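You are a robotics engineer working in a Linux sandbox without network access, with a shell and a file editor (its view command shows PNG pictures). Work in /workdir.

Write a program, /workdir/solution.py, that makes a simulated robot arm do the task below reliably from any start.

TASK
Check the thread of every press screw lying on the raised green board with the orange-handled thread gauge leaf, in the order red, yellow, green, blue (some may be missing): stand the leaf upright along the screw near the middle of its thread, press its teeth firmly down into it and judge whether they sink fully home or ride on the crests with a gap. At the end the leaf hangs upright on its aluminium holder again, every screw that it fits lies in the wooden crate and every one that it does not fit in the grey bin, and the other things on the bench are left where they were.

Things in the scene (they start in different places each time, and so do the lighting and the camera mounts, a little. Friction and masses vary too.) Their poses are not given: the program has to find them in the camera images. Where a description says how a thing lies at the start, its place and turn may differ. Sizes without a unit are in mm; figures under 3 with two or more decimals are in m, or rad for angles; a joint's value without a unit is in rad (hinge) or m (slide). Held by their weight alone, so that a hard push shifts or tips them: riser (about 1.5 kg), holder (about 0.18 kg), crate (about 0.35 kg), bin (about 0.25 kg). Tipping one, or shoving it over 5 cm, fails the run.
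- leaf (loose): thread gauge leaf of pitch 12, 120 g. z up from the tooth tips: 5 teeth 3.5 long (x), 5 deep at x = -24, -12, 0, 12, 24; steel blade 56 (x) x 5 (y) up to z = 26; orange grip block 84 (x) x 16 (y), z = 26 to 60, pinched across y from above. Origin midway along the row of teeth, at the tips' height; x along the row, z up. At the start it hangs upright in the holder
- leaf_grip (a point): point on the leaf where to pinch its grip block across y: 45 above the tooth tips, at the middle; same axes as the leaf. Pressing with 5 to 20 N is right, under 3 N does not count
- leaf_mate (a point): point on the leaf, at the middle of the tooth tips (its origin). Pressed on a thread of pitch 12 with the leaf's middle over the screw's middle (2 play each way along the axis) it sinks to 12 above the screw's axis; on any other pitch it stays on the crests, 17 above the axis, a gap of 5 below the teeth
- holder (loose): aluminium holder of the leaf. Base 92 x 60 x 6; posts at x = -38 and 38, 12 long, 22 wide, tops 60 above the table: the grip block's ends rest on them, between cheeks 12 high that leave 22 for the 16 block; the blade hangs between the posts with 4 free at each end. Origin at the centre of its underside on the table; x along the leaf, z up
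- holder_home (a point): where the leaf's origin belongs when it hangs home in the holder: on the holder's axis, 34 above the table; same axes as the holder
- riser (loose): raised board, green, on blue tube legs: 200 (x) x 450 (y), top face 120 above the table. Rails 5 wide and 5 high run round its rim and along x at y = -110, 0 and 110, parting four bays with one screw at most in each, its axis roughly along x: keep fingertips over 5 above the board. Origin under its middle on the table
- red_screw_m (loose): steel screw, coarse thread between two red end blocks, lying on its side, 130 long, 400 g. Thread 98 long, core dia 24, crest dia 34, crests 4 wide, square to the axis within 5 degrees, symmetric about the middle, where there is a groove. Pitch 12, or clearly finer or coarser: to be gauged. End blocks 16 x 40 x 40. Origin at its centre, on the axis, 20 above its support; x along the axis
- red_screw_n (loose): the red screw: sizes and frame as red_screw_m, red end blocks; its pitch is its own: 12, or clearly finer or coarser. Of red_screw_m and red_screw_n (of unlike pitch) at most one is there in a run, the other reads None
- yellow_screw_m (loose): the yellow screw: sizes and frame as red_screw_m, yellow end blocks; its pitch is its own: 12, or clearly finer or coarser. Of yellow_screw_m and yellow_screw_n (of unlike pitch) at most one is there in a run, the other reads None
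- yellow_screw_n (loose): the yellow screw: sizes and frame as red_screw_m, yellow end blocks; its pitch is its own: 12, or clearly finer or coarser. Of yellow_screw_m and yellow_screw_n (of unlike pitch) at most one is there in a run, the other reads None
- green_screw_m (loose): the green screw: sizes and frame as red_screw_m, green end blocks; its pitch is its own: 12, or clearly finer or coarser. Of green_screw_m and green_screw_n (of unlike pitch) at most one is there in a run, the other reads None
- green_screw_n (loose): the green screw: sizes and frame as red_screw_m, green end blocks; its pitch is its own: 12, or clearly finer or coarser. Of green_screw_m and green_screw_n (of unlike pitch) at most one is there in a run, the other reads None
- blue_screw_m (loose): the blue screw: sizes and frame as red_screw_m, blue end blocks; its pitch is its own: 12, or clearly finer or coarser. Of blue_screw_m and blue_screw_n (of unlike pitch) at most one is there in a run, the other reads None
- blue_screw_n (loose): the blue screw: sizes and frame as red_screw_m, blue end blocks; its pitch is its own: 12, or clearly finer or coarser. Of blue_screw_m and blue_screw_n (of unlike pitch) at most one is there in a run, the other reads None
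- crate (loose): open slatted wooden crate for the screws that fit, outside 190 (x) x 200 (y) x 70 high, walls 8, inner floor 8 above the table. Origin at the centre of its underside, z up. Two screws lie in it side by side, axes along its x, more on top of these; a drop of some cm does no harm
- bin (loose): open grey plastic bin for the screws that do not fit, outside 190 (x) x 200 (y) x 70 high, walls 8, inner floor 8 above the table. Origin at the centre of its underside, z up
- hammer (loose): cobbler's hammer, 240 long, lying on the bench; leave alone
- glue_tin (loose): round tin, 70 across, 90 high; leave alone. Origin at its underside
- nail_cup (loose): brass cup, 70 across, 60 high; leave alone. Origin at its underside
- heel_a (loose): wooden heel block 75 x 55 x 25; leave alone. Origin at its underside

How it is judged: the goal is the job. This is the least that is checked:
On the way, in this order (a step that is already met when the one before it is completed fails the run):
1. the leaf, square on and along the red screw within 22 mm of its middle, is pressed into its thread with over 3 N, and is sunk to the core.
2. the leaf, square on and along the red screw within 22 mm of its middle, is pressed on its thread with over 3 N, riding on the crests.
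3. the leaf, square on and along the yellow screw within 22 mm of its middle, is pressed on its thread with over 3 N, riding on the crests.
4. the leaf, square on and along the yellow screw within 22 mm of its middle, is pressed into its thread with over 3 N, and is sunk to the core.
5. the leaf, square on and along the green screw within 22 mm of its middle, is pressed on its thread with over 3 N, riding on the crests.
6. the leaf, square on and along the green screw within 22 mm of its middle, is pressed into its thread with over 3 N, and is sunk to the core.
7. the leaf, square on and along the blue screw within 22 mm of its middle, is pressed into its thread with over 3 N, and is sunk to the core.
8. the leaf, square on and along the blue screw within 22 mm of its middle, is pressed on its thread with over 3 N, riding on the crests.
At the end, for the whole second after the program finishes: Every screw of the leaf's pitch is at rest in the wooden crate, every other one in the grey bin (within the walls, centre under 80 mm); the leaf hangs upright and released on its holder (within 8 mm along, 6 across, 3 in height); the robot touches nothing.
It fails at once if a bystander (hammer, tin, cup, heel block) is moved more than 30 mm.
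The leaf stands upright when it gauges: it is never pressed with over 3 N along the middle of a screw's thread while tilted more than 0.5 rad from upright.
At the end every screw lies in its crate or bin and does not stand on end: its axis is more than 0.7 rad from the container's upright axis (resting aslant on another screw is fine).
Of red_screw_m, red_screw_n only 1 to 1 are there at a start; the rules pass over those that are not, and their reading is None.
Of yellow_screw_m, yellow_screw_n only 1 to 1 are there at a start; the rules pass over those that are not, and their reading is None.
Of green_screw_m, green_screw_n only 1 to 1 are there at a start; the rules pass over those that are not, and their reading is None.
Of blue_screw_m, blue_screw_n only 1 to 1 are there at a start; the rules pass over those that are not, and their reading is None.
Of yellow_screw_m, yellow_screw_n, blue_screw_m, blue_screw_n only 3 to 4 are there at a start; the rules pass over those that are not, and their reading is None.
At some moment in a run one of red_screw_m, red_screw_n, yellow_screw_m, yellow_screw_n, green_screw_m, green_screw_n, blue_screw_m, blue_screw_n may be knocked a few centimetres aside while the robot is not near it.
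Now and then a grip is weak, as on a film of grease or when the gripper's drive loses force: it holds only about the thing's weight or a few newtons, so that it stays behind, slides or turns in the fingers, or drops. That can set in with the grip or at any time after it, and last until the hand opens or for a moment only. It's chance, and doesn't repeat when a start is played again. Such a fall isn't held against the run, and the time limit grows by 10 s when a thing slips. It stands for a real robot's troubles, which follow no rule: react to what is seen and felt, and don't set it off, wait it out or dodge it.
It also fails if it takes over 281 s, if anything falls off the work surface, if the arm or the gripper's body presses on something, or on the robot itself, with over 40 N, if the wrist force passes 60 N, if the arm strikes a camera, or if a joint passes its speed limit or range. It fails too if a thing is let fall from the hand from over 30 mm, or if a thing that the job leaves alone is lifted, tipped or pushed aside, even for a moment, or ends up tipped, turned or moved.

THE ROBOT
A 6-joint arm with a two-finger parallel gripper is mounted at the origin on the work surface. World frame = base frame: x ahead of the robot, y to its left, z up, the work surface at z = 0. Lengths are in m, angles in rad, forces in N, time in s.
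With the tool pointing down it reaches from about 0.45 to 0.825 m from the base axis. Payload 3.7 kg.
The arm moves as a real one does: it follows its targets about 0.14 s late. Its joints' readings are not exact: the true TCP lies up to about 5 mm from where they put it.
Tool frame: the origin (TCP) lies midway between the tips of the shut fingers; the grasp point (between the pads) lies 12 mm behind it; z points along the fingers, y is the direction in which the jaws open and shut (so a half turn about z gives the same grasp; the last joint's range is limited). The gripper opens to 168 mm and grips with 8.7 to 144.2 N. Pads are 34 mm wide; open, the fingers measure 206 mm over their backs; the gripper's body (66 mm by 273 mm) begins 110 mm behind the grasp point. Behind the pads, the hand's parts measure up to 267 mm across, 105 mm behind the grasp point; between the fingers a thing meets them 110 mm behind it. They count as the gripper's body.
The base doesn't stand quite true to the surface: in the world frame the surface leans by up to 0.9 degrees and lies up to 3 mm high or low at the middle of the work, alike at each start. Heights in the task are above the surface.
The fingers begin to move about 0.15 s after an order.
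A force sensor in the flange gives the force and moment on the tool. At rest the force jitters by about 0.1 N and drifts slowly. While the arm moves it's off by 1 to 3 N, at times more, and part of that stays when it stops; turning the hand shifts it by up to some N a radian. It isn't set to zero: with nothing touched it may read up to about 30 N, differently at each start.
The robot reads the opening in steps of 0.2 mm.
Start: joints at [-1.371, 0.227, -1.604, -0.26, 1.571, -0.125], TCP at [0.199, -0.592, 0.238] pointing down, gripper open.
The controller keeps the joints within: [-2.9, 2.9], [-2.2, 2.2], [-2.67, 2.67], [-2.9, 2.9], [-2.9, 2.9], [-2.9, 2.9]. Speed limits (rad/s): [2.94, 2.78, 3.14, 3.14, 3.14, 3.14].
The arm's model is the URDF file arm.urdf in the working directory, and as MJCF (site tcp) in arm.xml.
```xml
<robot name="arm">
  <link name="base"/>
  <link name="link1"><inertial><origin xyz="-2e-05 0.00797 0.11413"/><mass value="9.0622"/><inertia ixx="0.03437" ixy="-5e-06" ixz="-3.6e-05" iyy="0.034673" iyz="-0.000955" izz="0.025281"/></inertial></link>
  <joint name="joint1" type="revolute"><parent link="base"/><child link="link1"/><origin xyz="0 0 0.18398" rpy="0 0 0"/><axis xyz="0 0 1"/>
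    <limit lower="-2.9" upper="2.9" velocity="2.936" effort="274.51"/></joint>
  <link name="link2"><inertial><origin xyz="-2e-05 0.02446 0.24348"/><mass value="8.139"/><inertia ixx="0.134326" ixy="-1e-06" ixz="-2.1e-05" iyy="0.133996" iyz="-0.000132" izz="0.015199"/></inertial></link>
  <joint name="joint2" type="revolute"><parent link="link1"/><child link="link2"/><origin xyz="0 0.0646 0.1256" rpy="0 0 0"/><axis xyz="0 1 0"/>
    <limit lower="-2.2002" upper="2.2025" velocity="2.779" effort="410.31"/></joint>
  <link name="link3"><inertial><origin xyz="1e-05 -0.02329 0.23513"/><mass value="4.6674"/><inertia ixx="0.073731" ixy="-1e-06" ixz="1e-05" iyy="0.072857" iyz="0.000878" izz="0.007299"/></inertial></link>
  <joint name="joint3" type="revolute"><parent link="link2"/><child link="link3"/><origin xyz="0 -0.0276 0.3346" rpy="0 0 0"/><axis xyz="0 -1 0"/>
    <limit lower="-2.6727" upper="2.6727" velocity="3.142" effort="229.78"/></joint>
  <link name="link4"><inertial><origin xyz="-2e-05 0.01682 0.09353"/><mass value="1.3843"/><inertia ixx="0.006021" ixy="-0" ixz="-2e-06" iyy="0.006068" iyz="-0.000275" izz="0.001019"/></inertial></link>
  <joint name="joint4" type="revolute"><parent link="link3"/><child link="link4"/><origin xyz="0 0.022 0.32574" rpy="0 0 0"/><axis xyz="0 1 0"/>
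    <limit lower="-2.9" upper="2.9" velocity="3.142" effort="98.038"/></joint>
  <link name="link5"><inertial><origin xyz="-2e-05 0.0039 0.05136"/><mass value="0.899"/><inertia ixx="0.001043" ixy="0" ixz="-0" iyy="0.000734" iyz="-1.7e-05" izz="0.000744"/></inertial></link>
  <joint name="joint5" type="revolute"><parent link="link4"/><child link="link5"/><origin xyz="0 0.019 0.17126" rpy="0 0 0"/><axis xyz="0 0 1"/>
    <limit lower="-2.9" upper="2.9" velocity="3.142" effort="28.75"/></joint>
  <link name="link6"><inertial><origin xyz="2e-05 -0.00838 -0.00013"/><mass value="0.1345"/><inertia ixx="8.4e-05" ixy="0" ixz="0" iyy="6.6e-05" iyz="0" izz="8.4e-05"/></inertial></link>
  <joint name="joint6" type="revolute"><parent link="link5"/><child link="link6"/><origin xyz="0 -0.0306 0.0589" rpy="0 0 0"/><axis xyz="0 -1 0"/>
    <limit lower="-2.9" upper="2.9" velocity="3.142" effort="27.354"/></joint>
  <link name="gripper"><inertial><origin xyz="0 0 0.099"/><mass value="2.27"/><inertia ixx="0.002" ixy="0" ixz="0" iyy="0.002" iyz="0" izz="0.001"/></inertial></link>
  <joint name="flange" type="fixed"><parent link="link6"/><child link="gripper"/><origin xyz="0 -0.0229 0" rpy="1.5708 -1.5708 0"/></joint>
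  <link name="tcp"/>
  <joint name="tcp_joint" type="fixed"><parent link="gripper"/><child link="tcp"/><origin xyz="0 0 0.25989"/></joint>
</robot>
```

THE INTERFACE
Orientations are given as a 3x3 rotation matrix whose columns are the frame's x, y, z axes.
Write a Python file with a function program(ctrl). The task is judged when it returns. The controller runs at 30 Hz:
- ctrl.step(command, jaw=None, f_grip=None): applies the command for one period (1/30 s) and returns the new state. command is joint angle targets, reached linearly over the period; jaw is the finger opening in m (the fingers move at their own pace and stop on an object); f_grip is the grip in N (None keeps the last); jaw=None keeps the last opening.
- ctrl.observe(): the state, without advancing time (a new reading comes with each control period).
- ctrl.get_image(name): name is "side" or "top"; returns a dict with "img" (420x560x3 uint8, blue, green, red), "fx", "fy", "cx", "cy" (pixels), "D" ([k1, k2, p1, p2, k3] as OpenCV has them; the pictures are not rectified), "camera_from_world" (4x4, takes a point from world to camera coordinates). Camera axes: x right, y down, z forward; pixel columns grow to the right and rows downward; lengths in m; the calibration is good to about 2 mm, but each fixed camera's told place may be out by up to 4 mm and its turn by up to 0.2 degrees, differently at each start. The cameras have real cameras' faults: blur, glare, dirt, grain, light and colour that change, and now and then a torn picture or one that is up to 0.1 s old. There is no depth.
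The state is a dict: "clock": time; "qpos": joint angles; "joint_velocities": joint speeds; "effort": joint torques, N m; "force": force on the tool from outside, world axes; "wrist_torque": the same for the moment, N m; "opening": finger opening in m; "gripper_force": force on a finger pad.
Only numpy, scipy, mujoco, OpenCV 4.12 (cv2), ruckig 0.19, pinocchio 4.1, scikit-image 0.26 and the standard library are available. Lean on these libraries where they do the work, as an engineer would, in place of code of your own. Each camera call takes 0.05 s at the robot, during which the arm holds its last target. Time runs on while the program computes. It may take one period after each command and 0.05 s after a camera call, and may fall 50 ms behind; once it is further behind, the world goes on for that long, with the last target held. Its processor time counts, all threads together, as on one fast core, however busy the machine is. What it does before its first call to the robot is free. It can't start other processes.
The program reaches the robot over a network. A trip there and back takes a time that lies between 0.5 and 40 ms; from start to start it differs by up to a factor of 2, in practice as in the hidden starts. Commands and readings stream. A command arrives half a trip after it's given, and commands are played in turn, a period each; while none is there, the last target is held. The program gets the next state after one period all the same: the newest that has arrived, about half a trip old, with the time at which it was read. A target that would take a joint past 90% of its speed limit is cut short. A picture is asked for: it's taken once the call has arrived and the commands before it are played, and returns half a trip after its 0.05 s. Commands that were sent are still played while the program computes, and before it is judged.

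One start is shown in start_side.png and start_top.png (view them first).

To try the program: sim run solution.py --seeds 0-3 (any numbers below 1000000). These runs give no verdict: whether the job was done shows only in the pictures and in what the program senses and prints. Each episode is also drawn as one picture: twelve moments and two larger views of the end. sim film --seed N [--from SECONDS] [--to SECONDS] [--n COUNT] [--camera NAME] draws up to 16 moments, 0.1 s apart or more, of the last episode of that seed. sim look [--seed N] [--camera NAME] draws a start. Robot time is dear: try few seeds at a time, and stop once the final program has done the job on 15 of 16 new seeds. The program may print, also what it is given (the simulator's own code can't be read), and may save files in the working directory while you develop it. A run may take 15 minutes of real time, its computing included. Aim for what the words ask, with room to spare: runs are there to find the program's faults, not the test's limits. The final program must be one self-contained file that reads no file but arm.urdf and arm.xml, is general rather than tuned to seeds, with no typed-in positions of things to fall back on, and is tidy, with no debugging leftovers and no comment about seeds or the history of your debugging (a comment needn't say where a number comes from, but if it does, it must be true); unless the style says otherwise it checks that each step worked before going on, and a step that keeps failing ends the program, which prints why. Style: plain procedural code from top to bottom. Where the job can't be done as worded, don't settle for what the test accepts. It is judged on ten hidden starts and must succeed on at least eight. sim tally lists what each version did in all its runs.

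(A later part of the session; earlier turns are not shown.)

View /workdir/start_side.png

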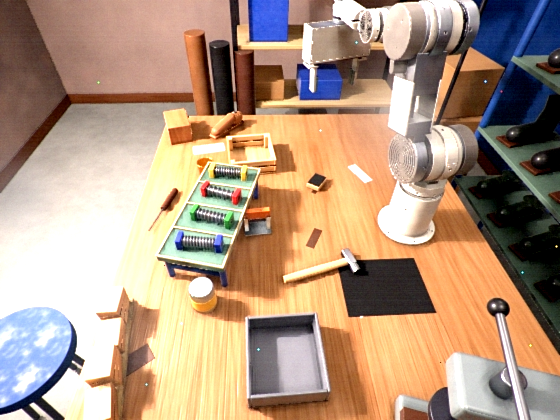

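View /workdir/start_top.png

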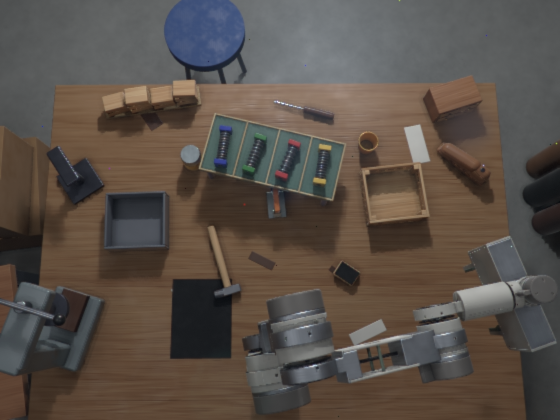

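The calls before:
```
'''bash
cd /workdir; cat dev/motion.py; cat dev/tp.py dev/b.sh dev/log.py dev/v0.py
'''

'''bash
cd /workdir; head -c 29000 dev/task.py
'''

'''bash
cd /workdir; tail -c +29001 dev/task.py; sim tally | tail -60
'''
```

```text
# ---------------------------------------------------------------- the arm
# Positions here are the TCP's as the joint readings put it.

MODEL = mujoco.MjModel.from_xml_path("arm.xml")
DATA = mujoco.MjData(MODEL)
arm = SimpleNamespace()


class Stop(Exception):
    """The job cannot go on; the message says why."""


def forward(q):
    DATA.qpos[:] = q
    mujoco.mj_kinematics(MODEL, DATA)
    return DATA.site_xpos[0].copy(), DATA.site_xmat[0].reshape(3, 3).copy()


def inverse(position, rotation, q):
    jacobian = np.zeros((6, 6))
    for _ in range(30):
        p, r = forward(q)
        error = np.concatenate([position - p, 0.5 * np.cross(r.T, rotation.T).sum(axis=0)])
        if np.abs(error).max() < 1e-6:
            if (np.abs(q) < MODEL.jnt_range[:, 1] - 0.015).all():
                return q
            break
        mujoco.mj_comPos(MODEL, DATA)
        mujoco.mj_jacSite(MODEL, DATA, jacobian[:3], jacobian[3:], 0)
        q = q + np.linalg.solve(jacobian, error)
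    raise Stop(f"the point {np.round(position, 3)} is out of the arm's reach")


def hand(yaw, pitch=0.0):
    """The tool pointing down with its x along `yaw`; a pitch lowers the x end."""
    return Rotation.from_euler("ZYX", [yaw, pitch, np.pi]).as_matrix()


def hold(seconds=DT, jaw=None):
    for _ in range(max(round(seconds / DT), 1)):
        arm.state = arm.ctrl.step(arm.q, jaw=jaw, f_grip=arm.grip)


def command(position, yaw, pitch=0.0):
    arm.q = inverse(position, hand(yaw, pitch), arm.q)
    arm.position, arm.yaw, arm.pitch = np.array(position), yaw, pitch
    hold()


def tcp():
    return forward(arm.state["qpos"])[0]


def steady_force():
    """The force reading once the arm has caught up with its target."""
    hold(0.2)
    readings = []
    for _ in range(3):
        hold()
        readings.append(arm.state["force"])
    return np.mean(readings, axis=0)


def ramp(seconds):
    """Minimum-jerk progress from 0 to 1, one value a period."""
    t = np.linspace(0, 1, int(np.ceil(seconds / DT)) + 1)[1:]
    return t ** 3 * (10 - 15 * t + 6 * t * t)


def move(position, yaw=None, pitch=0.0, speed=0.25):
    """A straight move at the given mean speed."""
    start = np.array([*arm.position, arm.yaw, arm.pitch])
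    change = np.array([*position, arm.yaw if yaw is None else yaw, pitch]) - start
    length = max(np.linalg.norm(change[:3]), 0.25 * np.abs(change[3:]).max())
    for s in ramp(max(length / speed, np.sqrt(length / 0.25), 0.15)):
        p = start + s * change
        command(p[:3], p[3], p[4])


def creep(position, yaw=None, pitch=0.0, speed=0.02, limit=4.0, free=None):
    """A slow straight move that ends when the force has changed by `limit`.
    Returns where the TCP met something, or None if it arrived freely."""
    if free is None:
        free = steady_force()
    start = np.array([*arm.position, arm.yaw, arm.pitch])
    change = np.array([*position, arm.yaw if yaw is None else yaw, pitch]) - start
    steps = int(max(np.linalg.norm(change[:3]), 0.07 * np.abs(change[3:]).max()) / speed / DT) + 1
    for step in range(1, steps + 6):
        p = start + min(step / steps, 1) * change
        command(p[:3], p[3], p[4])
        if np.linalg.norm(arm.state["force"] - free) > limit:
            p = start + max(min(step - 2, steps), 0) / steps * change
            command(p[:3], p[3], p[4])
            hold(0.17)
            if np.linalg.norm(arm.state["force"] - free) > 0.75 * limit:
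                return tcp()
    return None


def swing(position, yaw):
    """A move round the base, for long ways."""
    def polar(p, heading):
        return np.array([np.hypot(p[0], p[1]), np.arctan2(p[1], p[0]), p[2], heading])

    start = polar(arm.position, arm.yaw)
    change = polar(position, yaw) - start
    length = max(np.linalg.norm(change[:3] * (1, 0.6, 1)), 0.35 * abs(change[3] - change[1]))
    for s in ramp(max(length / 0.35, np.sqrt(length / 0.25), 0.15)):
        radius, bearing, z, heading = start + s * change
        command((radius * np.cos(bearing), radius * np.sin(bearing), z), heading)


def await_jaw():
    """Wait until the fingers stand still; returns their opening."""
    readings = []
    while len(readings) < 3 or (np.ptp(readings[-3:]) > 0.0003 and len(readings) < 120):
        hold()
        readings.append(arm.state["opening"])
    return readings[-1]


def set_jaw(opening, grip=None):
    arm.grip = grip or arm.grip
    hold(0.3, jaw=opening)
    return await_jaw()


def connect(ctrl):
    arm.ctrl, arm.state = ctrl, ctrl.observe()
    arm.q, arm.grip = arm.state["qpos"].copy(), 30
    arm.position, rotation = forward(arm.q)
    arm.yaw, arm.pitch = np.arctan2(rotation[1, 0], rotation[0, 0]), 0.0


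import sys,time; sys.path.insert(0,'dev')
from v0 import load
exec(''.join(open(f'dev/{n}.py').read() for n in('head','vision','motion','task')))
np.set_printoptions(suppress=True,precision=3)
arm.state={'clock':0};arm.ctrl=None
say=lambda t:None
ims=[]
def draw(im,v,pose,hx,hy,z,col,o):
    P=project(v,placed(pose,[(-hx,-hy,z),(-hx,hy,z),(hx,hy,z),(hx,-hy,z)]))
    cv2.polylines(im,[((P-o)*16).astype('i4')],True,col,1,cv2.LINE_AA,4)
for s in range(200,260):
    v=load(s)['top'];take_view=lambda c:v;print(s,end=' ');scene.holder=None;scene.obstacles=[]
    try:
        survey();print(np.array(list(scene.clarity.values())),'d',(-(relative(scene.riser,scene.holder[:2])+(.1,0))*1e3).round(),end=' ');g=plan_draw();w=way_out(g)
        print('| pull %.0f'%(travelled(g,scene.holder)*1e3),'gap %.0f x %.0f'%(leaf_gap(g)*1e3,w.x*1e3),'' if len(w.stages)==1 else 'ASLANT %.1f'%(slanting_stages(g,1)[1]*1e3))
    except Stop as e: print(np.array(list(scene.clarity.values())),'STOP',str(e)[:30])
    o=(85,105);im=v['img'][105:305,85:475];im=(255*np.clip(im/np.percentile(im,99.5),0,1)**.8).astype('u1').copy()
    draw(im,v,scene.crate,.095,.1,.07,(0,255,0),o);draw(im,v,scene.bin,.095,.1,.07,(255,0,255),o)
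    for p in scene.screws.values(): draw(im,v,p,.065,.02,.16,(255,255,255),o)
    if scene.holder is not None: draw(im,v,scene.holder,.046,.03,0,(255,0,0),o)
    for p,h in scene.obstacles[:2]: draw(im,v,p,*h,.02,(0,255,255),o)
    cv2.putText(im,str(s),(3,15),0,.6,(0,255,255),2);ims.append(im)
for j in range(2): cv2.imwrite(f'pics/z{j}.png',np.vstack([np.hstack(ims[j*30+i*5:j*30+i*5+5]) for i in range(6)]))
cd /workdir; cat dev/{head,vision,motion,task,log}.py > dev/x.py; sim run dev/x.py --seeds $1
np.set_printoptions(suppress=True,precision=3,legacy='1.25')
def pitches(v):
    v=dict(v,img=v['img'].astype('f4'))
    r=find_riser(v); on=distance_to(r,(.055,.2),GRID)<0; out={}
    for c in COLOURS:
        p,_=find_screw(v,c,.12,on,r[2]+np.arange(-.5,.51,.1))
        if p is None: continue
        xs=np.arange(-.045,.04,.001); P=np.arange(7.5,22,.1); S=0
        for y in (-.01,-.005,0,.005,.01):
            g=sample(v,np.log(v['img'].mean(2)+10),placed(p,np.c_[xs,xs*0+y,xs*0+.155])); g=(g-np.polyval(np.polyfit(xs,g,2),xs))*np.hanning(len(xs))**.5
            S=S+abs(np.exp(2j*np.pi*xs[None]*1e3/P[:,None])@g)**2
        out[c]=round(float(P[S.argmax()]),1)
    return out

_program=program
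def program(ctrl):
    import pickle
    L=[];V=[]
    class W:
        def step(s,q,jaw=None,f_grip=None):
            st=ctrl.step(q,jaw=jaw,f_grip=f_grip); L.append((st,np.array(q),jaw,f_grip)); return st
        def observe(s): return ctrl.observe()
        def get_image(s,n): return ctrl.get_image(n)
    global take_view
    tv=take_view
    def take_view(*a,**k):
        v=tv(*a,**k); V.append(dict(v,img=v['img'].astype('u1'),t=ctrl.observe()['clock'])); return v
    try: _program(W())
    finally:
        G=0;w=[]
        for i,(st,q,j,g) in enumerate(L):
            if j is not None: J=j;since=i
            if g is not None: G=g
            if G and J==0 and i-since>8 and .01<st['opening']<.14 and st['gripper_force']<.5*G and abs(st['opening']-L[i-3][0]['opening'])<.001: w.append((round(st['clock'],1),round(st['gripper_force'])))
        if w: print('WEAK',w[0],w[-1],len(w))
        name='data/run_%d.pkl'%(int(abs(V[0]['camera_from_world'][0,3])*1e7))
        pickle.dump((L,V),open(name,'wb')); print('log',name,pitches(V[0]))
import pickle,numpy as np,cv2
from scipy import ndimage as ndi, optimize as opt
def load(s):
    d=pickle.load(open(f'data/s{s}.pkl','rb')); o={}
    for c in ('top','side'):
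        o[c]=dict(d[c][0]); o[c]['img']=np.median([x['img'] for x in d[c]],0).astype('f4')
    return o
def project(v,P):
    T=v['camera_from_world']; p=P@T[:3,:3].T+T[:3,3]
    x,y=p[...,0]/p[...,2],p[...,1]/p[...,2]; k1,k2,p1,p2,k3=v['D']; r=x*x+y*y
    f=1+r*(k1+r*(k2+r*k3))
    return np.stack([v['fx']*(x*f+2*p1*x*y+p2*(r+2*x*x))+v['cx'],v['fy']*(y*f+p1*(r+2*y*y)+2*p2*x*y)+v['cy']],-1)
def ortho(v,z,pose,xs,ys):
    X,Y=np.meshgrid(xs,ys,indexing='ij');c,s=np.cos(pose[2]),np.sin(pose[2])
    uv=project(v,np.stack([pose[0]+c*X-s*Y,pose[1]+s*X+c*Y,X*0+z],-1)).astype('f4')
    return cv2.remap(v['img'],uv[...,0],uv[...,1],cv2.INTER_CUBIC)
def riser(v):
    xs=np.arange(.35,.95,.004);ys=np.arange(-.5,.5,.004)
    o=ortho(v,.122,(0,0,0),xs,ys); g=(o[...,1]-o[...,2])/(o.sum(2)+30)
    m=ndi.binary_closing(g>0.0,iterations=3); l,n=ndi.label(ndi.binary_opening(m,iterations=2))
    T=[]
    best=None
    gg=np.clip(g,-.03,.03)
    for a in np.arange(-.7,.7,.03):
        X,Y=np.meshgrid(np.arange(-50,51)*.004,np.arange(-70,71)*.004,indexing='ij')
        x,y=abs(np.cos(a)*X+np.sin(a)*Y),abs(-np.sin(a)*X+np.cos(a)*Y)
        t=((x<.095)&(y<.22)).astype('f4'); ring=((x<.11)&(y<.235))-t
        r=cv2.filter2D(gg,-1,(t/t.sum()-ring/ring.sum()).astype('f4'))
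        i,j=np.unravel_index(r.argmax(),r.shape)
        if best is None or r[i,j]>best[0]: best=(r[i,j],xs[i],ys[j],a)
    L=[(x,y) for x in(-.0975,.0975) for y in np.linspace(-.22,.22,80)]+[(x,y) for y in(-.2225,-.11,0,.11,.2225) for x in np.linspace(-.095,.095,40)]
    L=np.array(L); im=np.log(v['img'][...,2]+10); im=ndi.gaussian_filter(im,.7)-ndi.gaussian_filter(im,2.5)
    def f(p):
        c,s=np.cos(p[2]),np.sin(p[2]); uv=project(v,np.c_[p[0]+c*L[:,0]-s*L[:,1],p[1]+s*L[:,0]+c*L[:,1],np.full(len(L),.125)])
        return -ndi.map_coordinates(im,uv[:,::-1].T,order=1).mean()
    p=np.array(best[1:]); r=opt.minimize(f,p,method='Nelder-Mead',options=dict(initial_simplex=np.vstack([p,p+np.diag([.004,.004,.02])]),xatol=1e-4))
    return r.x
if __name__=='__main__':
    ims=[]
    for s in range(24):
        V=load(s);p=riser(V['top']);print(s,p.round(3))
        xs=np.arange(.70,.38,-.002);ys=np.arange(.28,-.28,-.002)
        o=ortho(V['top'],.006,(0,0,0),xs,ys); o=(255*np.clip(o/np.percentile(o,99),0,1)**.8).astype('u1').copy()
        c,sn=np.cos(p[2]),np.sin(p[2])
        P=np.array([[p[0]+c*x-sn*y,p[1]+sn*x+c*y] for x,y in((-.1,-.225),(-.1,.225),(.1,.225),(.1,-.225))])
        cv2.polylines(o,[np.c_[(.28-P[:,1])/.002,(.70-P[:,0])/.002].round().astype('i4')],True,(0,0,255))
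        for x in(.45,.5,.55,.6): cv2.line(o,(0,round((.7-x)/.002)),(12,round((.7-x)/.002)),(0,255,255))
        cv2.putText(o,str(s),(3,15),0,.6,(0,255,255),2);ims.append(o)
    cv2.imwrite('pics/z.png',np.vstack([np.hstack(ims[i*5:i*5+5]) for i in range(4)]+[np.hstack(ims[20:]+[ims[0]*0])]))
```

```text
# ---------------------------------------------------------------- the scene

scene = SimpleNamespace()


def say(text):
    print(f"{arm.state['clock']:6.1f} s  {text}")


def spot(pose, x=0.0, y=0.0, z=0.0):
    """Where to send the TCP for a point in the frame of a thing seen, z above the bench."""
    xy = placed(pose, (x, y)) + scene.shift
    return np.array([*xy, z + scene.level @ (*xy, 1)])


def heading(pose, extra=0.0):
    """The hand's yaw along a thing, of the two that fit the one that turns the wrist least."""
    bearing = np.arctan2(pose[1], pose[0])
    return bearing + wrap(pose[2] + extra - bearing)


def rise():
    if arm.position[2] < TRAVEL - 0.01:
        move((*arm.position[:2], TRAVEL), pitch=arm.pitch)
    if arm.pitch:
        move(arm.position)


def go_over(position, yaw, jaw=None):
    rise()
    hold(jaw=jaw)
    swing((*position[:2], TRAVEL), yaw)


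def look(bearing=None):
    """Swing the arm aside, out of the top camera's view of the board, and take a view."""
    if bearing is None:
        bearing = ASIDE_LEFT if arm.position[1] > 0.05 else ASIDE_RIGHT
    go_over(0.52 * along(bearing), min(bearing + 0.5, 0.1))
    hold(0.15)
    view = take_view(arm.ctrl)
    scene.riser = fit_riser(view, scene.riser)
    return view


def update_screws(view):
    """Find the screws on the board afresh: one may have been knocked aside."""
    on_board = distance_to(scene.riser, BOARD, GRID) < 0
    for colour, last in scene.screws.items():
        pose, score = find_screw(view, colour, BOARD_TOP, on_board & (np.linalg.norm(GRID - last[:2], axis=2) < 0.1))
        if pose is not None and score > 0.3 * scene.clarity[colour]:
            if travelled(pose,last)>.003: say(f"DBG {colour} shifted {relative(last,pose[:2])*1e3} {pose[2]-last[2]} {relative(scene.riser,pose[:2])*1e3}")
            scene.screws[colour] = pose


def survey():
    view = take_view(arm.ctrl)
    scene.shift, scene.level, scene.touches = np.zeros(2), np.zeros(3), {}
    scene.riser = find_riser(view)
    scene.crate, scene.bin = find_containers(view, scene.riser)
    bays = distance_to(scene.riser, (0.055, 0.2), GRID) < 0
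    found = {c: find_screw(view, c, BOARD_TOP, bays, scene.riser[2] + np.arange(-0.5, 0.51, 0.1)) for c in COLOURS}
    scene.screws = {colour: pose for colour, (pose, _) in found.items() if pose is not None}
    scene.clarity = {colour: score for colour, (_, score) in found.items()}
    if not scene.screws:
        raise Stop("no screw is to be seen on the board")
    say(f"screws on the board: {', '.join(scene.screws)}")

    front = (RADIUS > 0.3) & (RADIUS < 0.7) & (relative(scene.riser, GRID)[..., 0] < 0.05)
    for container in (scene.crate, scene.bin):
        front &= distance_to(container, CONTAINER, GRID) > 0.015
    scene.holder = scene.holder_start = find_holder(view, scene.riser, front)
    if scene.holder is None:
        raise Stop("the leaf is not to be seen: its holder must stand right under the board, "
                   "where the leaf cannot be reached unless the board is moved")
    say(f"DBG holder {scene.holder} in riser {relative(scene.riser, scene.holder[:2])+(.1,0)} rho {scene.riser[2]-scene.holder[2]:.2f}")
    scene.obstacles = find_bystanders(view, scene.riser, front & (distance_to(scene.holder, HOLDER, GRID) > 0.01))
    scene.obstacles += [(scene.crate, CONTAINER), (scene.bin, CONTAINER)]
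    scene.obstacles += [(moved(scene.riser, *leg), (0.01, 0.01)) for leg in LEGS]


def update_holder(view):
    scene.holder = find_holder(view, scene.riser, np.linalg.norm(GRID - scene.holder[:2], axis=2) < 0.06)
    if scene.holder is None:
        raise Stop("the leaf is no longer to be seen on its holder")


def feel_level(colours):
    """Touch an end block of these screws; the plane through all touches gives the bench's height and lean."""
    across = sorted(scene.screws, key=lambda c: scene.screws[c][1])
    for k, colour in enumerate(c for c in across if c in colours):
        screw = scene.screws[colour]
        block = spot(screw, 0.057 if across.index(colour) % 2 else -0.057, 0, BOARD_TOP + 0.04)
        start = block + 0.01 * UP
        if k == 0:
            go_over(block, heading(screw), 0.0)
            await_jaw()
        move(start + 0.01 * UP, heading(screw))
        move(start)
        touch = creep(block - 0.012 * UP, speed=0.012)
        move(start + 0.01 * UP)
        scene.touches.pop(colour, None)
        if touch is not None:
            scene.touches[colour] = touch - (BOARD_TOP + 0.04) * UP
            middle = np.mean(list(scene.touches.values()), axis=0)
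            spread = np.array(list(scene.touches.values())) - middle
            lean = np.linalg.solve(spread[:, :2].T @ spread[:, :2] + 1e-4 * np.eye(2), spread[:, :2].T @ spread[:, 2])
            lean = np.clip(lean, -0.02, 0.02)
            scene.level = np.array([*lean, middle[2] - lean @ middle[:2]])
    if not scene.touches:
        raise Stop("the fingers feel no screw where the camera shows them")
    say(f"DBG level {scene.level*1e3}")


def off_the_rails(screw, room):
    """The screw's pose moved, if need be, to leave some room to the rails, so that
    closing the fingers there cannot push the board by way of the screw."""
    corners = relative(scene.riser, placed(screw, outline(0.065, 0.02)))
    bay = (np.floor(corners[:, 1].mean() / 0.11) + 0.5) * 0.11
    step = (np.clip(room - corners.min(axis=0) + (-0.095, bay - 0.0525), 0, room)
            - np.clip(room + corners.max(axis=0) - (0.095, bay + 0.0525), 0, room))
    return screw + (*turn(scene.riser[2]) @ step, 0)


def straddle(screw, opening, extra=0.0, support=BOARD_TOP):
    """Lower the open fingers round a screw; False if they land on something."""
    position, yaw = spot(screw, z=support + 0.011), heading(screw, extra)
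    go_over(position, yaw, opening)
    move(position + 0.036 * UP if support == BOARD_TOP else spot(screw, z=OVER_RAILS))
    await_jaw()
    return creep(position, speed=0.025, limit=6) is None


def match_camera_to_arm():
    """Centre a screw between the fingers both ways, then see where the camera puts it."""
    def unfitness(colour):
        screw = scene.screws[colour]
        return 20 * travelled(screw, off_the_rails(screw, 0.012)) + travelled(screw, scene.holder)

    for colour in sorted(scene.screws, key=unfitness):
        screw = off_the_rails(scene.screws[colour], 0.007)
        centred = True
        for extra, opening, size in ((np.pi / 2, 0.168, 0.130), (0.0, 0.066, 0.034)):
            centred = centred and straddle(screw, opening, extra) and abs(set_jaw(0.0, 25) - size) < 0.003
            set_jaw(min(opening, size + 0.02))
        update_screws(look())
        shift = screw[:2] - scene.screws[colour][:2]
        if centred and np.linalg.norm(shift) < 0.015 and abs(wrap(screw[2] - scene.screws[colour][2])) < 0.035:
            scene.shift = shift
            say(f"camera and arm differ by {np.round(shift * 1000, 1)} mm")
            return
    raise Stop("could not match the camera to the arm on any screw")


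# ---------------------------------------------------------------- getting at the leaf
# The holder may stand partly under the board, which leaves 6 of headroom where the leaf needs 26.
# The board is never moved. The holder is drawn out, by less than 5 cm, and if that is not
# enough the leaf is taken out aslant.

def board_gap(points):
    """How near world points come to the board; 2D points are taken to be at its height."""
    across = distance_to(scene.riser, BOARD, points[..., :2])
    if points.shape[-1] == 2:
        return across.min()
    return np.maximum(across, np.maximum(BOARD_UNDERSIDE - points[..., 2], points[..., 2] - BOARD_TOP - 0.005)).min()


def leaf_gap(holder):
    return board_gap(placed(holder, outline(0.042, 0.008)))


def pinch_places(holder):
    """The x along the leaf, from its middle on, at which upright fingers get past the board."""
    return [x for x in np.arange(0, -0.0511, -0.001)
            if board_gap(placed(holder, outline(0.017, 0.033, x))) > 0.004
            and np.linalg.norm(placed(holder, (x, 0))) > NEAREST]


def carried(stage, points):
    """Where points of the hanging leaf, in the holder's frame, are at a stage of its way out."""
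    pivot, yaw, pitch = stage
    return pivot + Rotation.from_euler("ZY", [yaw, pitch]).apply(np.asarray(points) - LEAF_PIVOT)


def slanting_stages(holder, side):
    """The near end rises over its cheeks and swings past its post while the far end stays low under
    the board; then the leaf is drawn out along its length. Also returns the least room in height."""
    covered = -leaf_gap(holder)
    lift, pitch = np.meshgrid(np.arange(0, 0.0041, 0.0001), np.arange(0.14, 0.19, 0.002))
    over_cheeks = lift + 0.070 * pitch - 0.012
    under_board = BOARD_UNDERSIDE - (0.06 + 0.034 / np.cos(pitch) + lift + (covered - 0.0025) * np.tan(pitch))
    over_post = lift - 0.004 * pitch
    room = np.minimum.reduce([over_cheeks, under_board - 0.0003, 3 * over_post])
    lift, pitch = lift.flat[room.argmax()], pitch.flat[room.argmax()]
    stages = []
    for yaw, crossing, advance in ((0, 0.038, 0.0015), (0.27, 0.038, 0.0015), (0.29, 0.034, -0.007),
                                   (0.29, 0.034, -0.019 - max(covered, 0))):
        pivot = np.array([crossing, 0, 0]) + advance * along(side * yaw)
        pivot[2] = 0.06 + lift + (0.0395 - pivot[0]) * pitch
        stages.append((pivot, side * yaw, pitch))
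    return stages, room.max()


def way_out(holder):
    """How the leaf can leave a holder standing there: where to pinch it and its stages. Or None."""
    def grip(x, stages):
        return SimpleNamespace(x=x, z=0.068 if x > -0.011 else 0.076, stages=stages)

    places = pinch_places(holder)
    if places and leaf_gap(holder) > 0.004:
        return grip(places[0], [(LEAF_PIVOT + 0.03 * UP, 0.0, 0.0)])
    ways = [slanting_stages(holder, side) for side in (1, -1)[::1 if wrap(scene.riser[2] - holder[2]) > 0 else -1]]
    for x in places:
        fingers = np.array([(x + 0.017, y, z) for y in (-0.027, 0, 0.027) for z in np.arange(0.076, 0.14, 0.002)])
        for stages, room in ways:
            if room > 0.0002 and min(board_gap(placed(holder, carried(s, fingers))) for s in stages) > 0.003:
                return grip(x, stages)
    return None


def plan_draw():
    """Where to draw the holder to; it is where the holder stands if there is nothing to gain."""
    holder, places = scene.holder, pinch_places(scene.holder)
    most = 0.0461 if holder is scene.holder_start else 0.043

    def gaps(pose):
        return np.array([distance_to(other, half, placed(pose, outline(*HOLDER))).min()
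                         for other, half in scene.obstacles])

    def merit(pose):
        """Enough room for a straight lift, else the most; beyond 42 mm only if that is needed."""
        return min(leaf_gap(pose), 0.008 if travelled(pose, scene.holder_start) < 0.0421 else -0.018)

    least = np.minimum(gaps(holder) - 0.001, 0.008)
    options = [(merit(holder) + 0.003, holder)]
    for direction in (holder[2], scene.riser[2], holder[2] + 0.5, holder[2] - 0.5):
        for distance in np.arange(0.002, most, 0.002):
            pose = holder - distance * along(direction)
            if (not places or travelled(pose, scene.holder_start) > most or (gaps(pose) < least).any()
                    or np.linalg.norm(placed(pose, (places[0] - 0.001, 0))) < NEAREST):
                break
            options.append((merit(pose) - 0.05 * distance - 0.004 * abs(direction - holder[2]), pose))
    for _, pose in sorted(options, key=lambda option: -option[0]):
        if way_out(pose):
            return pose
    raise Stop("the leaf stands too far under the board: it cannot be freed unless the board is moved "
               "or the holder is shoved over 5 cm")


def gripping_firmly():
    return arm.state["gripper_force"] > 0.75 * arm.grip


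def close_on_leaf(x):
    """Off its middle the leaf needs a harder pinch to keep it from turning."""
    return abs(set_jaw(0.0, 60 if x > -0.011 else 100) - 0.016) < 0.002


def pinch_leaf(x, z):
    position = spot(scene.holder, x, 0, z)
    go_over(position, scene.holder[2], 0.028)
    move(spot(scene.holder, x, 0, OVER_RAILS))
    await_jaw()
    if creep(position, speed=0.025, limit=5) is None and close_on_leaf(x):
        return True
    let_go()
    return False


def let_go():
    set_jaw(0.028)
    move((*arm.position[:2], OVER_RAILS), speed=0.08)


def uncover_leaf():
    """Draw the holder out from under the board, if need be, by the leaf that hangs in it."""
    for _ in range(3):
        goal = plan_draw()
        if goal is scene.holder:
            return
        x = pinch_places(scene.holder)[0]
        if pinch_leaf(x, 0.076):
            play = np.clip(relative(scene.holder, goal[:2]), (-0.0035, -0.0025), (0.0035, 0.0025))
            if creep(spot(goal, x + play[0], play[1], 0.0765), limit=6) is None:
                creep(spot(goal, x, 0, 0.0765), limit=6)
            let_go()
        update_holder(look())
        say(f"holder drawn out by {1000 * travelled(scene.holder, scene.holder_start):.0f} mm DBG {scene.holder} goal {goal} gap {leaf_gap(scene.holder):.4f}")
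        if travelled(scene.holder, goal) < 0.006 and way_out(scene.holder):
            return


# ---------------------------------------------------------------- handling the leaf

def leaf_path(grip):
    """The hand's waypoints from the leaf's seat to where it is free to go straight up."""
    return [(spot(scene.holder, *carried(stage, (grip.x, 0, grip.z))), scene.holder[2] + stage[1], stage[2])
            for stage in [(LEAF_PIVOT, 0.0, 0.0)] + grip.stages]


def follow(path, slack=0.0):
    """Creep through waypoints. If something is in the way, other than within `slack` of the last,
    go back to the first and return False."""
    for k in range(1, len(path)):
        upright = np.linalg.norm(path[k][0][:2] - path[k - 1][0][:2]) < 0.001
        touch = creep(*path[k], speed=0.022 if upright else 0.011, limit=4.5)
        if touch is not None and not (k == len(path) - 1 and abs(touch[2] - path[k][0][2]) < slack):
            say(f"DBG blocked at {k} {(touch-path[k][0])*1e3}")
            for waypoint in path[k - 1::-1]:
                move(*waypoint, speed=0.015)
            return False
    return True


def holding_leaf():
    return 0.013 < arm.state["opening"] < 0.019


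def check_leaf_in_hand():
    if not holding_leaf():
        raise Stop("the leaf has slipped out of the fingers, and cannot be picked up lying down")


def take_leaf():
    """Take the leaf off its holder; returns how it is held."""
    for _ in range(3):
        grip = way_out(scene.holder)
        if grip is None:
            raise Stop("the leaf is not within reach on its holder")
        if pinch_leaf(grip.x, grip.z):
            # Taking up the play to each side leaves the holder centred on the leaf.
            for dx, dy in ((0, 0.003), (0, -0.003), (-0.003, 0), (0, 0)):
                move(spot(scene.holder, grip.x + dx, dy, grip.z + 0.0005), speed=0.03)
            if not gripping_firmly():
                set_jaw(0.028)
                close_on_leaf(grip.x)
            if not follow(leaf_path(grip)):
                let_go()
            else:
                move(arm.position + 0.08 * UP, pitch=arm.pitch, speed=0.08)
                if holding_leaf():
                    say("leaf taken" + " aslant" * (len(grip.stages) > 1) + f" DBG x {grip.x} {grip.stages[0]}")
                    return grip
        say("the leaf did not come with the fingers")
        update_holder(look())
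    raise Stop("could not take the leaf off its holder")


def feel_pinch_place(grip):
    """Where along the leaf the fingers are, found by touching its far end to the board's edge."""
    y = 0.12 if relative(scene.riser, scene.holder[:2])[1] < 0 else -0.12
    expected = spot(scene.riser, -0.142 + grip.x, y, grip.z + 0.048)
    forward_way = along(scene.riser[2])
    go_over(expected - 0.016 * forward_way, scene.riser[2])
    move((*arm.position[:2], expected[2] + 0.02))
    if creep((*arm.position[:2], expected[2])) is not None:
        return grip.x - 0.016
    touch = creep(expected + 0.012 * forward_way, speed=0.007, limit=2.5)
    move(arm.position - 0.008 * forward_way, speed=0.03)
    return grip.x + (0.012 if touch is None else (touch - expected) @ forward_way)


def renew_grip(grip):
    """Stand the leaf on the floor of an empty container, between the fingers, and pinch it afresh."""
    say("the leaf has shifted in the fingers; gripping it afresh")
    stand = max((moved(c, 0, 0, yaw) for c in (scene.crate, scene.bin) for yaw in (0, np.pi / 2)), key=elbow_room)
    stand[2] = heading(stand)
    x = grip.x
    height = FLOOR + grip.z - LEAF_HOME
    for hanging_lower in (0.04, 0.008, 0.008):
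        go_over(spot(stand, x), stand[2])
        move(spot(stand, x, 0, height + hanging_lower))
        creep(spot(stand, x, 0, height - 0.01), speed=0.016, limit=3)
        set_jaw(0.024)
        move(spot(stand, grip.x, 0, height), speed=0.04)
        hold(0.2)
        close_on_leaf(grip.x)
        x = feel_pinch_place(grip)
        say(f"DBG pinch place {x} wanted {grip.x}")
        check_leaf_in_hand()
        if abs(x - grip.x) < 0.003 and gripping_firmly():
            grip.x = x
            return
    raise Stop("could not get a true grip on the leaf again")


def hang_leaf(grip):
    """Hang the leaf up; returns the view that shows it on its holder."""
    for attempt in range(3):
        check_leaf_in_hand()
        if attempt or not gripping_firmly():
            renew_grip(grip)
        if attempt:
            seen = fit_holder(look(), scene.riser, scene.holder, with_leaf=False)
            if 0.003 < travelled(seen, scene.holder) < 0.02:
                scene.holder = seen
        path = leaf_path(grip)[::-1]
        position, yaw, pitch = path[0]
        go_over(position, yaw)
        move(position + (0.085 if pitch else 0.06) * UP, pitch=pitch)
        if follow([(arm.position, yaw, pitch)] + path, slack=0.003):
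            move(tcp() + 0.001 * UP, speed=0.02)
            seat = creep(path[-1][0] - 0.01 * UP, speed=0.008)
            say(f"DBG seat {None if seat is None else (seat-path[-1][0])*1e3}")
            move((*arm.position[:2], tcp()[2] + 0.0003), speed=0.02)
            let_go()
            view = look()
            update_holder(view)
            say("leaf hung on its holder")
            return view
    raise Stop("could not hang the leaf on its holder")


# ---------------------------------------------------------------- gauging

def crest(screw, grip, offset):
    """Where the TCP is when the teeth stand on the crests, `offset` along the screw from its middle."""
    return spot(screw, offset + grip.x, 0, BOARD_TOP + 0.037 + grip.z - LEAF_HOME)


def gauge(screw, grip, strict):
    """Whether the leaf fits the screw, or None if the readings are not those of a well-held leaf.
    Unless `strict`, the crests may be higher or lower than expected, as when a screw lies on a rail."""
    def press(offset, above, seconds=0.0):
        """The teeth's height over the crests when pressed down; nan if nothing holds them up."""
        move((*arm.position[:2], crest(screw, grip, offset)[2] + above), speed=0.05)
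        move(crest(screw, grip, offset) + above * UP, speed=0.05)
        touch = creep(crest(screw, grip, offset) - 0.009 * UP, speed=0.008, limit=3.5, free=free)
        if touch is not None and seconds:
            for _ in range(round(seconds / DT)):
                load = (arm.state["force"] - free)[2]
                command(arm.position + np.clip((load - 10) * 1e-5, -1e-4, 1e-4) * UP, arm.yaw)
            say(f"DBG load {(arm.state['force'] - free).round(1)}")
            touch = tcp() if load > 6 else None
        return np.nan if touch is None else touch[2] - crest(screw, grip, offset)[2]

    go_over(crest(screw, grip, 0.0), heading(screw))
    move(crest(screw, grip, 0.0) + 0.03 * UP)
    free = steady_force()
    if creep(crest(screw, grip, 0.0) + 0.004 * UP, speed=0.022, free=free) is not None:
        return None
    # The teeth have 4 of play: of these places one must let them into a thread of pitch 12,
    # and one of the first two must put them on its crests.
    heights = {}
    for offset in (0.0, 0.0048, -0.0048, 0.0024, -0.0024):
        top = max(heights.values(), default=0.002)
        heights[offset] = press(offset, top + (0.007 if len(heights) == 1 else 0.002))
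        if np.isnan(heights[offset]):
            return None
        if np.ptp(list(heights.values())) > 0.004:
            break
    low, high = min(heights, key=heights.get), max(heights, key=heights.get)
    fits = heights[high] - heights[low] > 0.0035
    # Pressing again at the same places tells a step in the thread from a slip in the fingers.
    place = low if fits else 0.0
    errors = [press(place, heights[high] + 0.002, 1.0) - heights[place]]
    if fits:
        errors.append(press(high, heights[high] + 0.002) - heights[high])
    say(f"DBG { {k*1e3:round(float(v)*1e3,2) for k,v in heights.items()} } {np.array(errors)*1e3}")
    if not (np.abs(errors) < 0.001).all() or (strict and abs(heights[high]) > 0.002):
        return None
    return fits


def pinch_again_on(screw, grip):
    """Open and close the fingers with the leaf on the thread, so that a weak grip does not leave it there."""
    low = crest(screw, grip, 0.0)[2]
    move(arm.position + 0.002 * UP, speed=0.02)
    creep((*arm.position[:2], min(low - 0.006, arm.position[2])), speed=0.012, limit=3)
    set_jaw(0.021)
    move((*arm.position[:2], min(low, tcp()[2])), speed=0.04)
    close_on_leaf(grip.x)


def gauge_all(grip):
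    """Gauge the screws in their order; returns for each whether the leaf fits it."""
    verdicts = {}
    update_screws(look())
    for colour in scene.screws:
        strict = True
        for _ in range(4):
            screw = scene.screws[colour]
            fits = gauge(screw, grip, strict)
            if holding_leaf() and (fits is None or not gripping_firmly()):
                pinch_again_on(screw, grip)
            update_screws(look())
            check_leaf_in_hand()
            if travelled(scene.screws[colour], screw) > 0.004:
                say(f"the {colour} screw has moved; gauging it again")
            elif fits is None:
                renew_grip(grip)
                update_screws(look())
                strict = False
            else:
                verdicts[colour] = fits
                say(f"{colour}: " + ("the teeth sink home" if fits else "the teeth ride on the crests"))
                break
        else:
            raise Stop(f"could not get a sound reading on the {colour} screw")
    return verdicts


# ---------------------------------------------------------------- sorting

def elbow_room(place, carrying=None):
    """How far the gripper's body at a place stays from the screws on the board."""
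    body = placed(place, outline(0.033, 0.137))
    return min([distance_to(pose, SCREW, body).min() for c, pose in scene.screws.items() if c != carrying] + [1])


def ease(colour, place):
    """Outer screws and far places go first, which keeps the gripper's body off the screws still on the board."""
    outermost = abs(relative(scene.riser, scene.screws[colour][:2])[1])
    return min(elbow_room(place, colour), 0.03), outermost, travelled(place, scene.riser)


def overlap(place, other):
    """How deep a screw at a place, with the fingers round it, would reach into another's outline."""
    points = np.vstack([outline(*SCREW), outline(0.017, 0.041), outline(0.065, 0)])
    return -distance_to(other, SCREW, placed(place, points)).min()


def free_places(container):
    """The best places left for a screw, each with its layer: side by side on the floor, then across those."""
    places = [moved(container.pose, 0, y) for y in (-0.036, 0.036)]
    places += [moved(container.pose, x, 0, np.pi / 2) for x in (-0.032, 0.032)]
    ranked = []
    for k, place in enumerate(places):
        below = [layer for other, layer in container.screws if overlap(place, other) > 0]
        refused = sum(travelled(place, other) < 0.001 for other in container.refused)
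        ranked.append(((refused, max(below, default=-1) + 1, -len(below), k // 2), place))
    best = min(rank for rank, _ in ranked)
    return [(place, min(best[1], 1)) for rank, place in ranked if rank == best]


def holding_screw():
    return 0.022 < arm.state["opening"] < 0.045


def pick_screw(screw, support):
    """Lift a screw by its thread, gently at first and away from any rail that it touches."""
    aim, free = (off_the_rails(screw, room) if support == BOARD_TOP else screw for room in (0.002, 0.005))
    if straddle(aim, 0.046, support=support):
        seat = arm.position
        for _ in range(2):
            set_jaw(0.0, 35)
            if not holding_screw():
                break
            move(spot(free, z=support + 0.019), speed=0.02)
            hold(0.15)
            if holding_screw() and gripping_firmly():
                rise()
                hold(0.15)
                return holding_screw()
            if not holding_screw():
                break
            creep((*arm.position[:2], seat[2]), speed=0.015, limit=6)
            set_jaw(0.046)
            move((*arm.position[:2], seat[2]), speed=0.03)
    move(arm.position + 0.03 * UP, speed=0.05)
    return False


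def lay_screw(place, support, ceiling):
    """Lower the screw until it rests and let go, unless it comes to rest higher than `ceiling`.
    Returns whether it was still in the fingers and was let go."""
    go_over(spot(place), heading(place))
    if not holding_screw():
        return False
    by_board = board_gap(placed(place, outline(0.065, 0.041))) < 0.005
    move(spot(place, z=max(support, BOARD_TOP if by_board else WALL_TOP) + 0.022))
    touch = creep(spot(place, z=support + 0.017), speed=0.026, limit=5)
    if touch is None and holding_screw():
        touch = creep(spot(place, z=0.012), speed=0.012)
    say(f"DBG put {None if touch is None else (touch-spot(place))*1e3}")
    if not holding_screw() or (touch is not None and touch[2] > spot(place, z=ceiling + 0.011)[2]):
        return False
    move(tcp() + 0.0005 * UP)
    set_jaw(0.044)
    move(arm.position + 0.04 * UP, speed=0.1)
    return True


def seek_screw(colour, start, place):
    """Where a screw has got to on its way from `start` to `place`: its pose, and the height it lies on."""
    near = np.min([np.linalg.norm(GRID - point, axis=2) for point in np.linspace(start[:2], place[:2], 8)], axis=0) < 0.25
    on_board = distance_to(scene.riser, BOARD, GRID) < -0.015
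    elsewhere = near & (distance_to(scene.riser, BOARD, GRID) > 0) & (RADIUS > NEAREST) & (RADIUS < 0.83)
    sightings = []
    for bearing in (ASIDE_RIGHT, ASIDE_LEFT)[::1 if place[1] > 0 else -1]:
        view = look(bearing)
        sightings += [(*find_screw(view, colour, z, allowed), z, view) for z, allowed in ((BOARD_TOP, on_board), (FLOOR, elsewhere))]
        screw, score, support, view = max(sightings, key=lambda sighting: sighting[1])
        say(f"DBG seek {screw} {score} of {scene.clarity[colour]}")
        if score > 0.55 * scene.clarity[colour]:
            break
    if screw is None or score < 0.35 * scene.clarity[colour]:
        raise Stop(f"the {colour} screw has slipped away and is not to be seen")
    if support == BOARD_TOP:
        return screw, support
    go_over(spot(screw), heading(screw), 0.0)
    move(spot(screw, z=OVER_RAILS))
    await_jaw()
    touch = creep(spot(screw, z=0.025), speed=0.02, limit=3)
    if touch is None:
        raise Stop(f"the fingers do not feel the {colour} screw where the camera shows it")
    support = max(touch[2] - spot(screw, z=0.037)[2], 0)
    move(touch + 0.01 * UP, speed=0.04)
    refined, _ = find_screw(view, colour, support, np.linalg.norm(GRID - screw[:2], axis=2) < 0.03)
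    return screw if refined is None else refined, support


def sort_screw(colour, container):
    screw, support = scene.screws[colour], BOARD_TOP
    for _ in range(4):
        place, layer = max(free_places(container), key=lambda free: ease(colour, free[0]))
        if pick_screw(screw, support):
            if lay_screw(place, FLOOR + 0.04 * layer, HIGHEST_REST):
                container.screws.append((place, layer))
                return
            if holding_screw():
                say(f"something is in the way of the {colour} screw; laying it back on the board")
                container.refused.append(place)
                lay_screw(off_the_rails(scene.screws[colour], 0.005), BOARD_TOP, np.inf)
        say(f"the {colour} screw is not in the fingers; looking for it")
        screw, support = seek_screw(colour, screw, place)
        say(f"DBG found {screw} {support}")
        if support < HIGHEST_REST and distance_to(container.pose, CONTAINER, screw[:2]) <
```

```text
-0.005:
            container.screws.append((screw, int(support > 0.025)))
            return
    raise Stop(f"could not get the {colour} screw into the {container.name}")


def sort_screws(verdicts):
    crate = SimpleNamespace(name="crate", pose=scene.crate, screws=[], refused=[])
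    grey_bin = SimpleNamespace(name="bin", pose=scene.bin, screws=[], refused=[])
    goal = {colour: crate if fits else grey_bin for colour, fits in verdicts.items()}
    while scene.screws:
        colour = max(scene.screws, key=lambda c: max(ease(c, place) for place, _ in free_places(goal[c])))
        sort_screw(colour, goal[colour])
        del scene.screws[colour]
        say(f"the {colour} screw is in the {goal[colour].name}")
        update_screws(look())


def program(ctrl):
    connect(ctrl)
    try:
        survey()
        plan_draw()
        first_seen = dict(scene.screws)
        feel_level(first_seen)
        match_camera_to_arm()
        feel_level([c for c, pose in first_seen.items() if travelled(pose, scene.screws[c]) > 0.018])
        uncover_leaf()
        grip = take_leaf()
        verdicts = gauge_all(grip)
        update_screws(hang_leaf(grip))
        sort_screws(verdicts)
        say("done")
    except Stop as reason:
        say(f"stopped: {reason}")
versions 1-8: 95 runs
version 9, dev/y.py: 1 runs, on seeds 10; peak wrist force 14 N, highest fall 0 mm, largest shift of a thing to be left alone 43 mm
version 10, dev/y2.py: 1 runs, on seeds 13; peak wrist force 14 N, highest fall 0 mm, largest shift of a thing to be left alone 0 mm
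version 11, dev/x.py: 2 runs, on seeds 11,19; peak wrist force 14 N, highest fall 0 mm, largest shift of a thing to be left alone 0 mm
version 12, dev/x.py: 2 runs, on seeds 11,19; peak wrist force 16 N, highest fall 0 mm, largest shift of a thing to be left alone 5 mm
version 13, dev/y.py: 1 runs, on seeds 13; peak wrist force 13 N, highest fall 0 mm, largest shift of a thing to be left alone 0 mm
version 14, dev/x.py: 2 runs, on seeds 4,11; peak wrist force 18 N, highest fall 0 mm, largest shift of a thing to be left alone 1 mm
version 15, dev/x.py: 8 runs, on seeds 100-107; peak wrist force 41 N, highest fall 2 mm, largest shift of a thing to be left alone 4 mm
version 16, dev/y.py: 3 runs, on seeds 11,18,100; peak wrist force 41 N, highest fall 1 mm, largest shift of a thing to be left alone 6 mm
version 17, dev/y.py: 2 runs, on seeds 8,12; peak wrist force 73 N, highest fall 77 mm, largest shift of a thing to be left alone 4 mm
version 18, dev/y.py: 1 runs, on seeds 4; peak wrist force 73 N, highest fall 167 mm, largest shift of a thing to be left alone 0 mm
version 19, dev/y.py: 2 runs, on seeds 8,12; peak wrist force 38 N, highest fall 166 mm, largest shift of a thing to be left alone 4 mm
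version 20, dev/y.py: 1 runs, on seeds 15; peak wrist force 20 N, highest fall 166 mm, largest shift of a thing to be left alone 1 mm
The program as it stands hasn't run.
```

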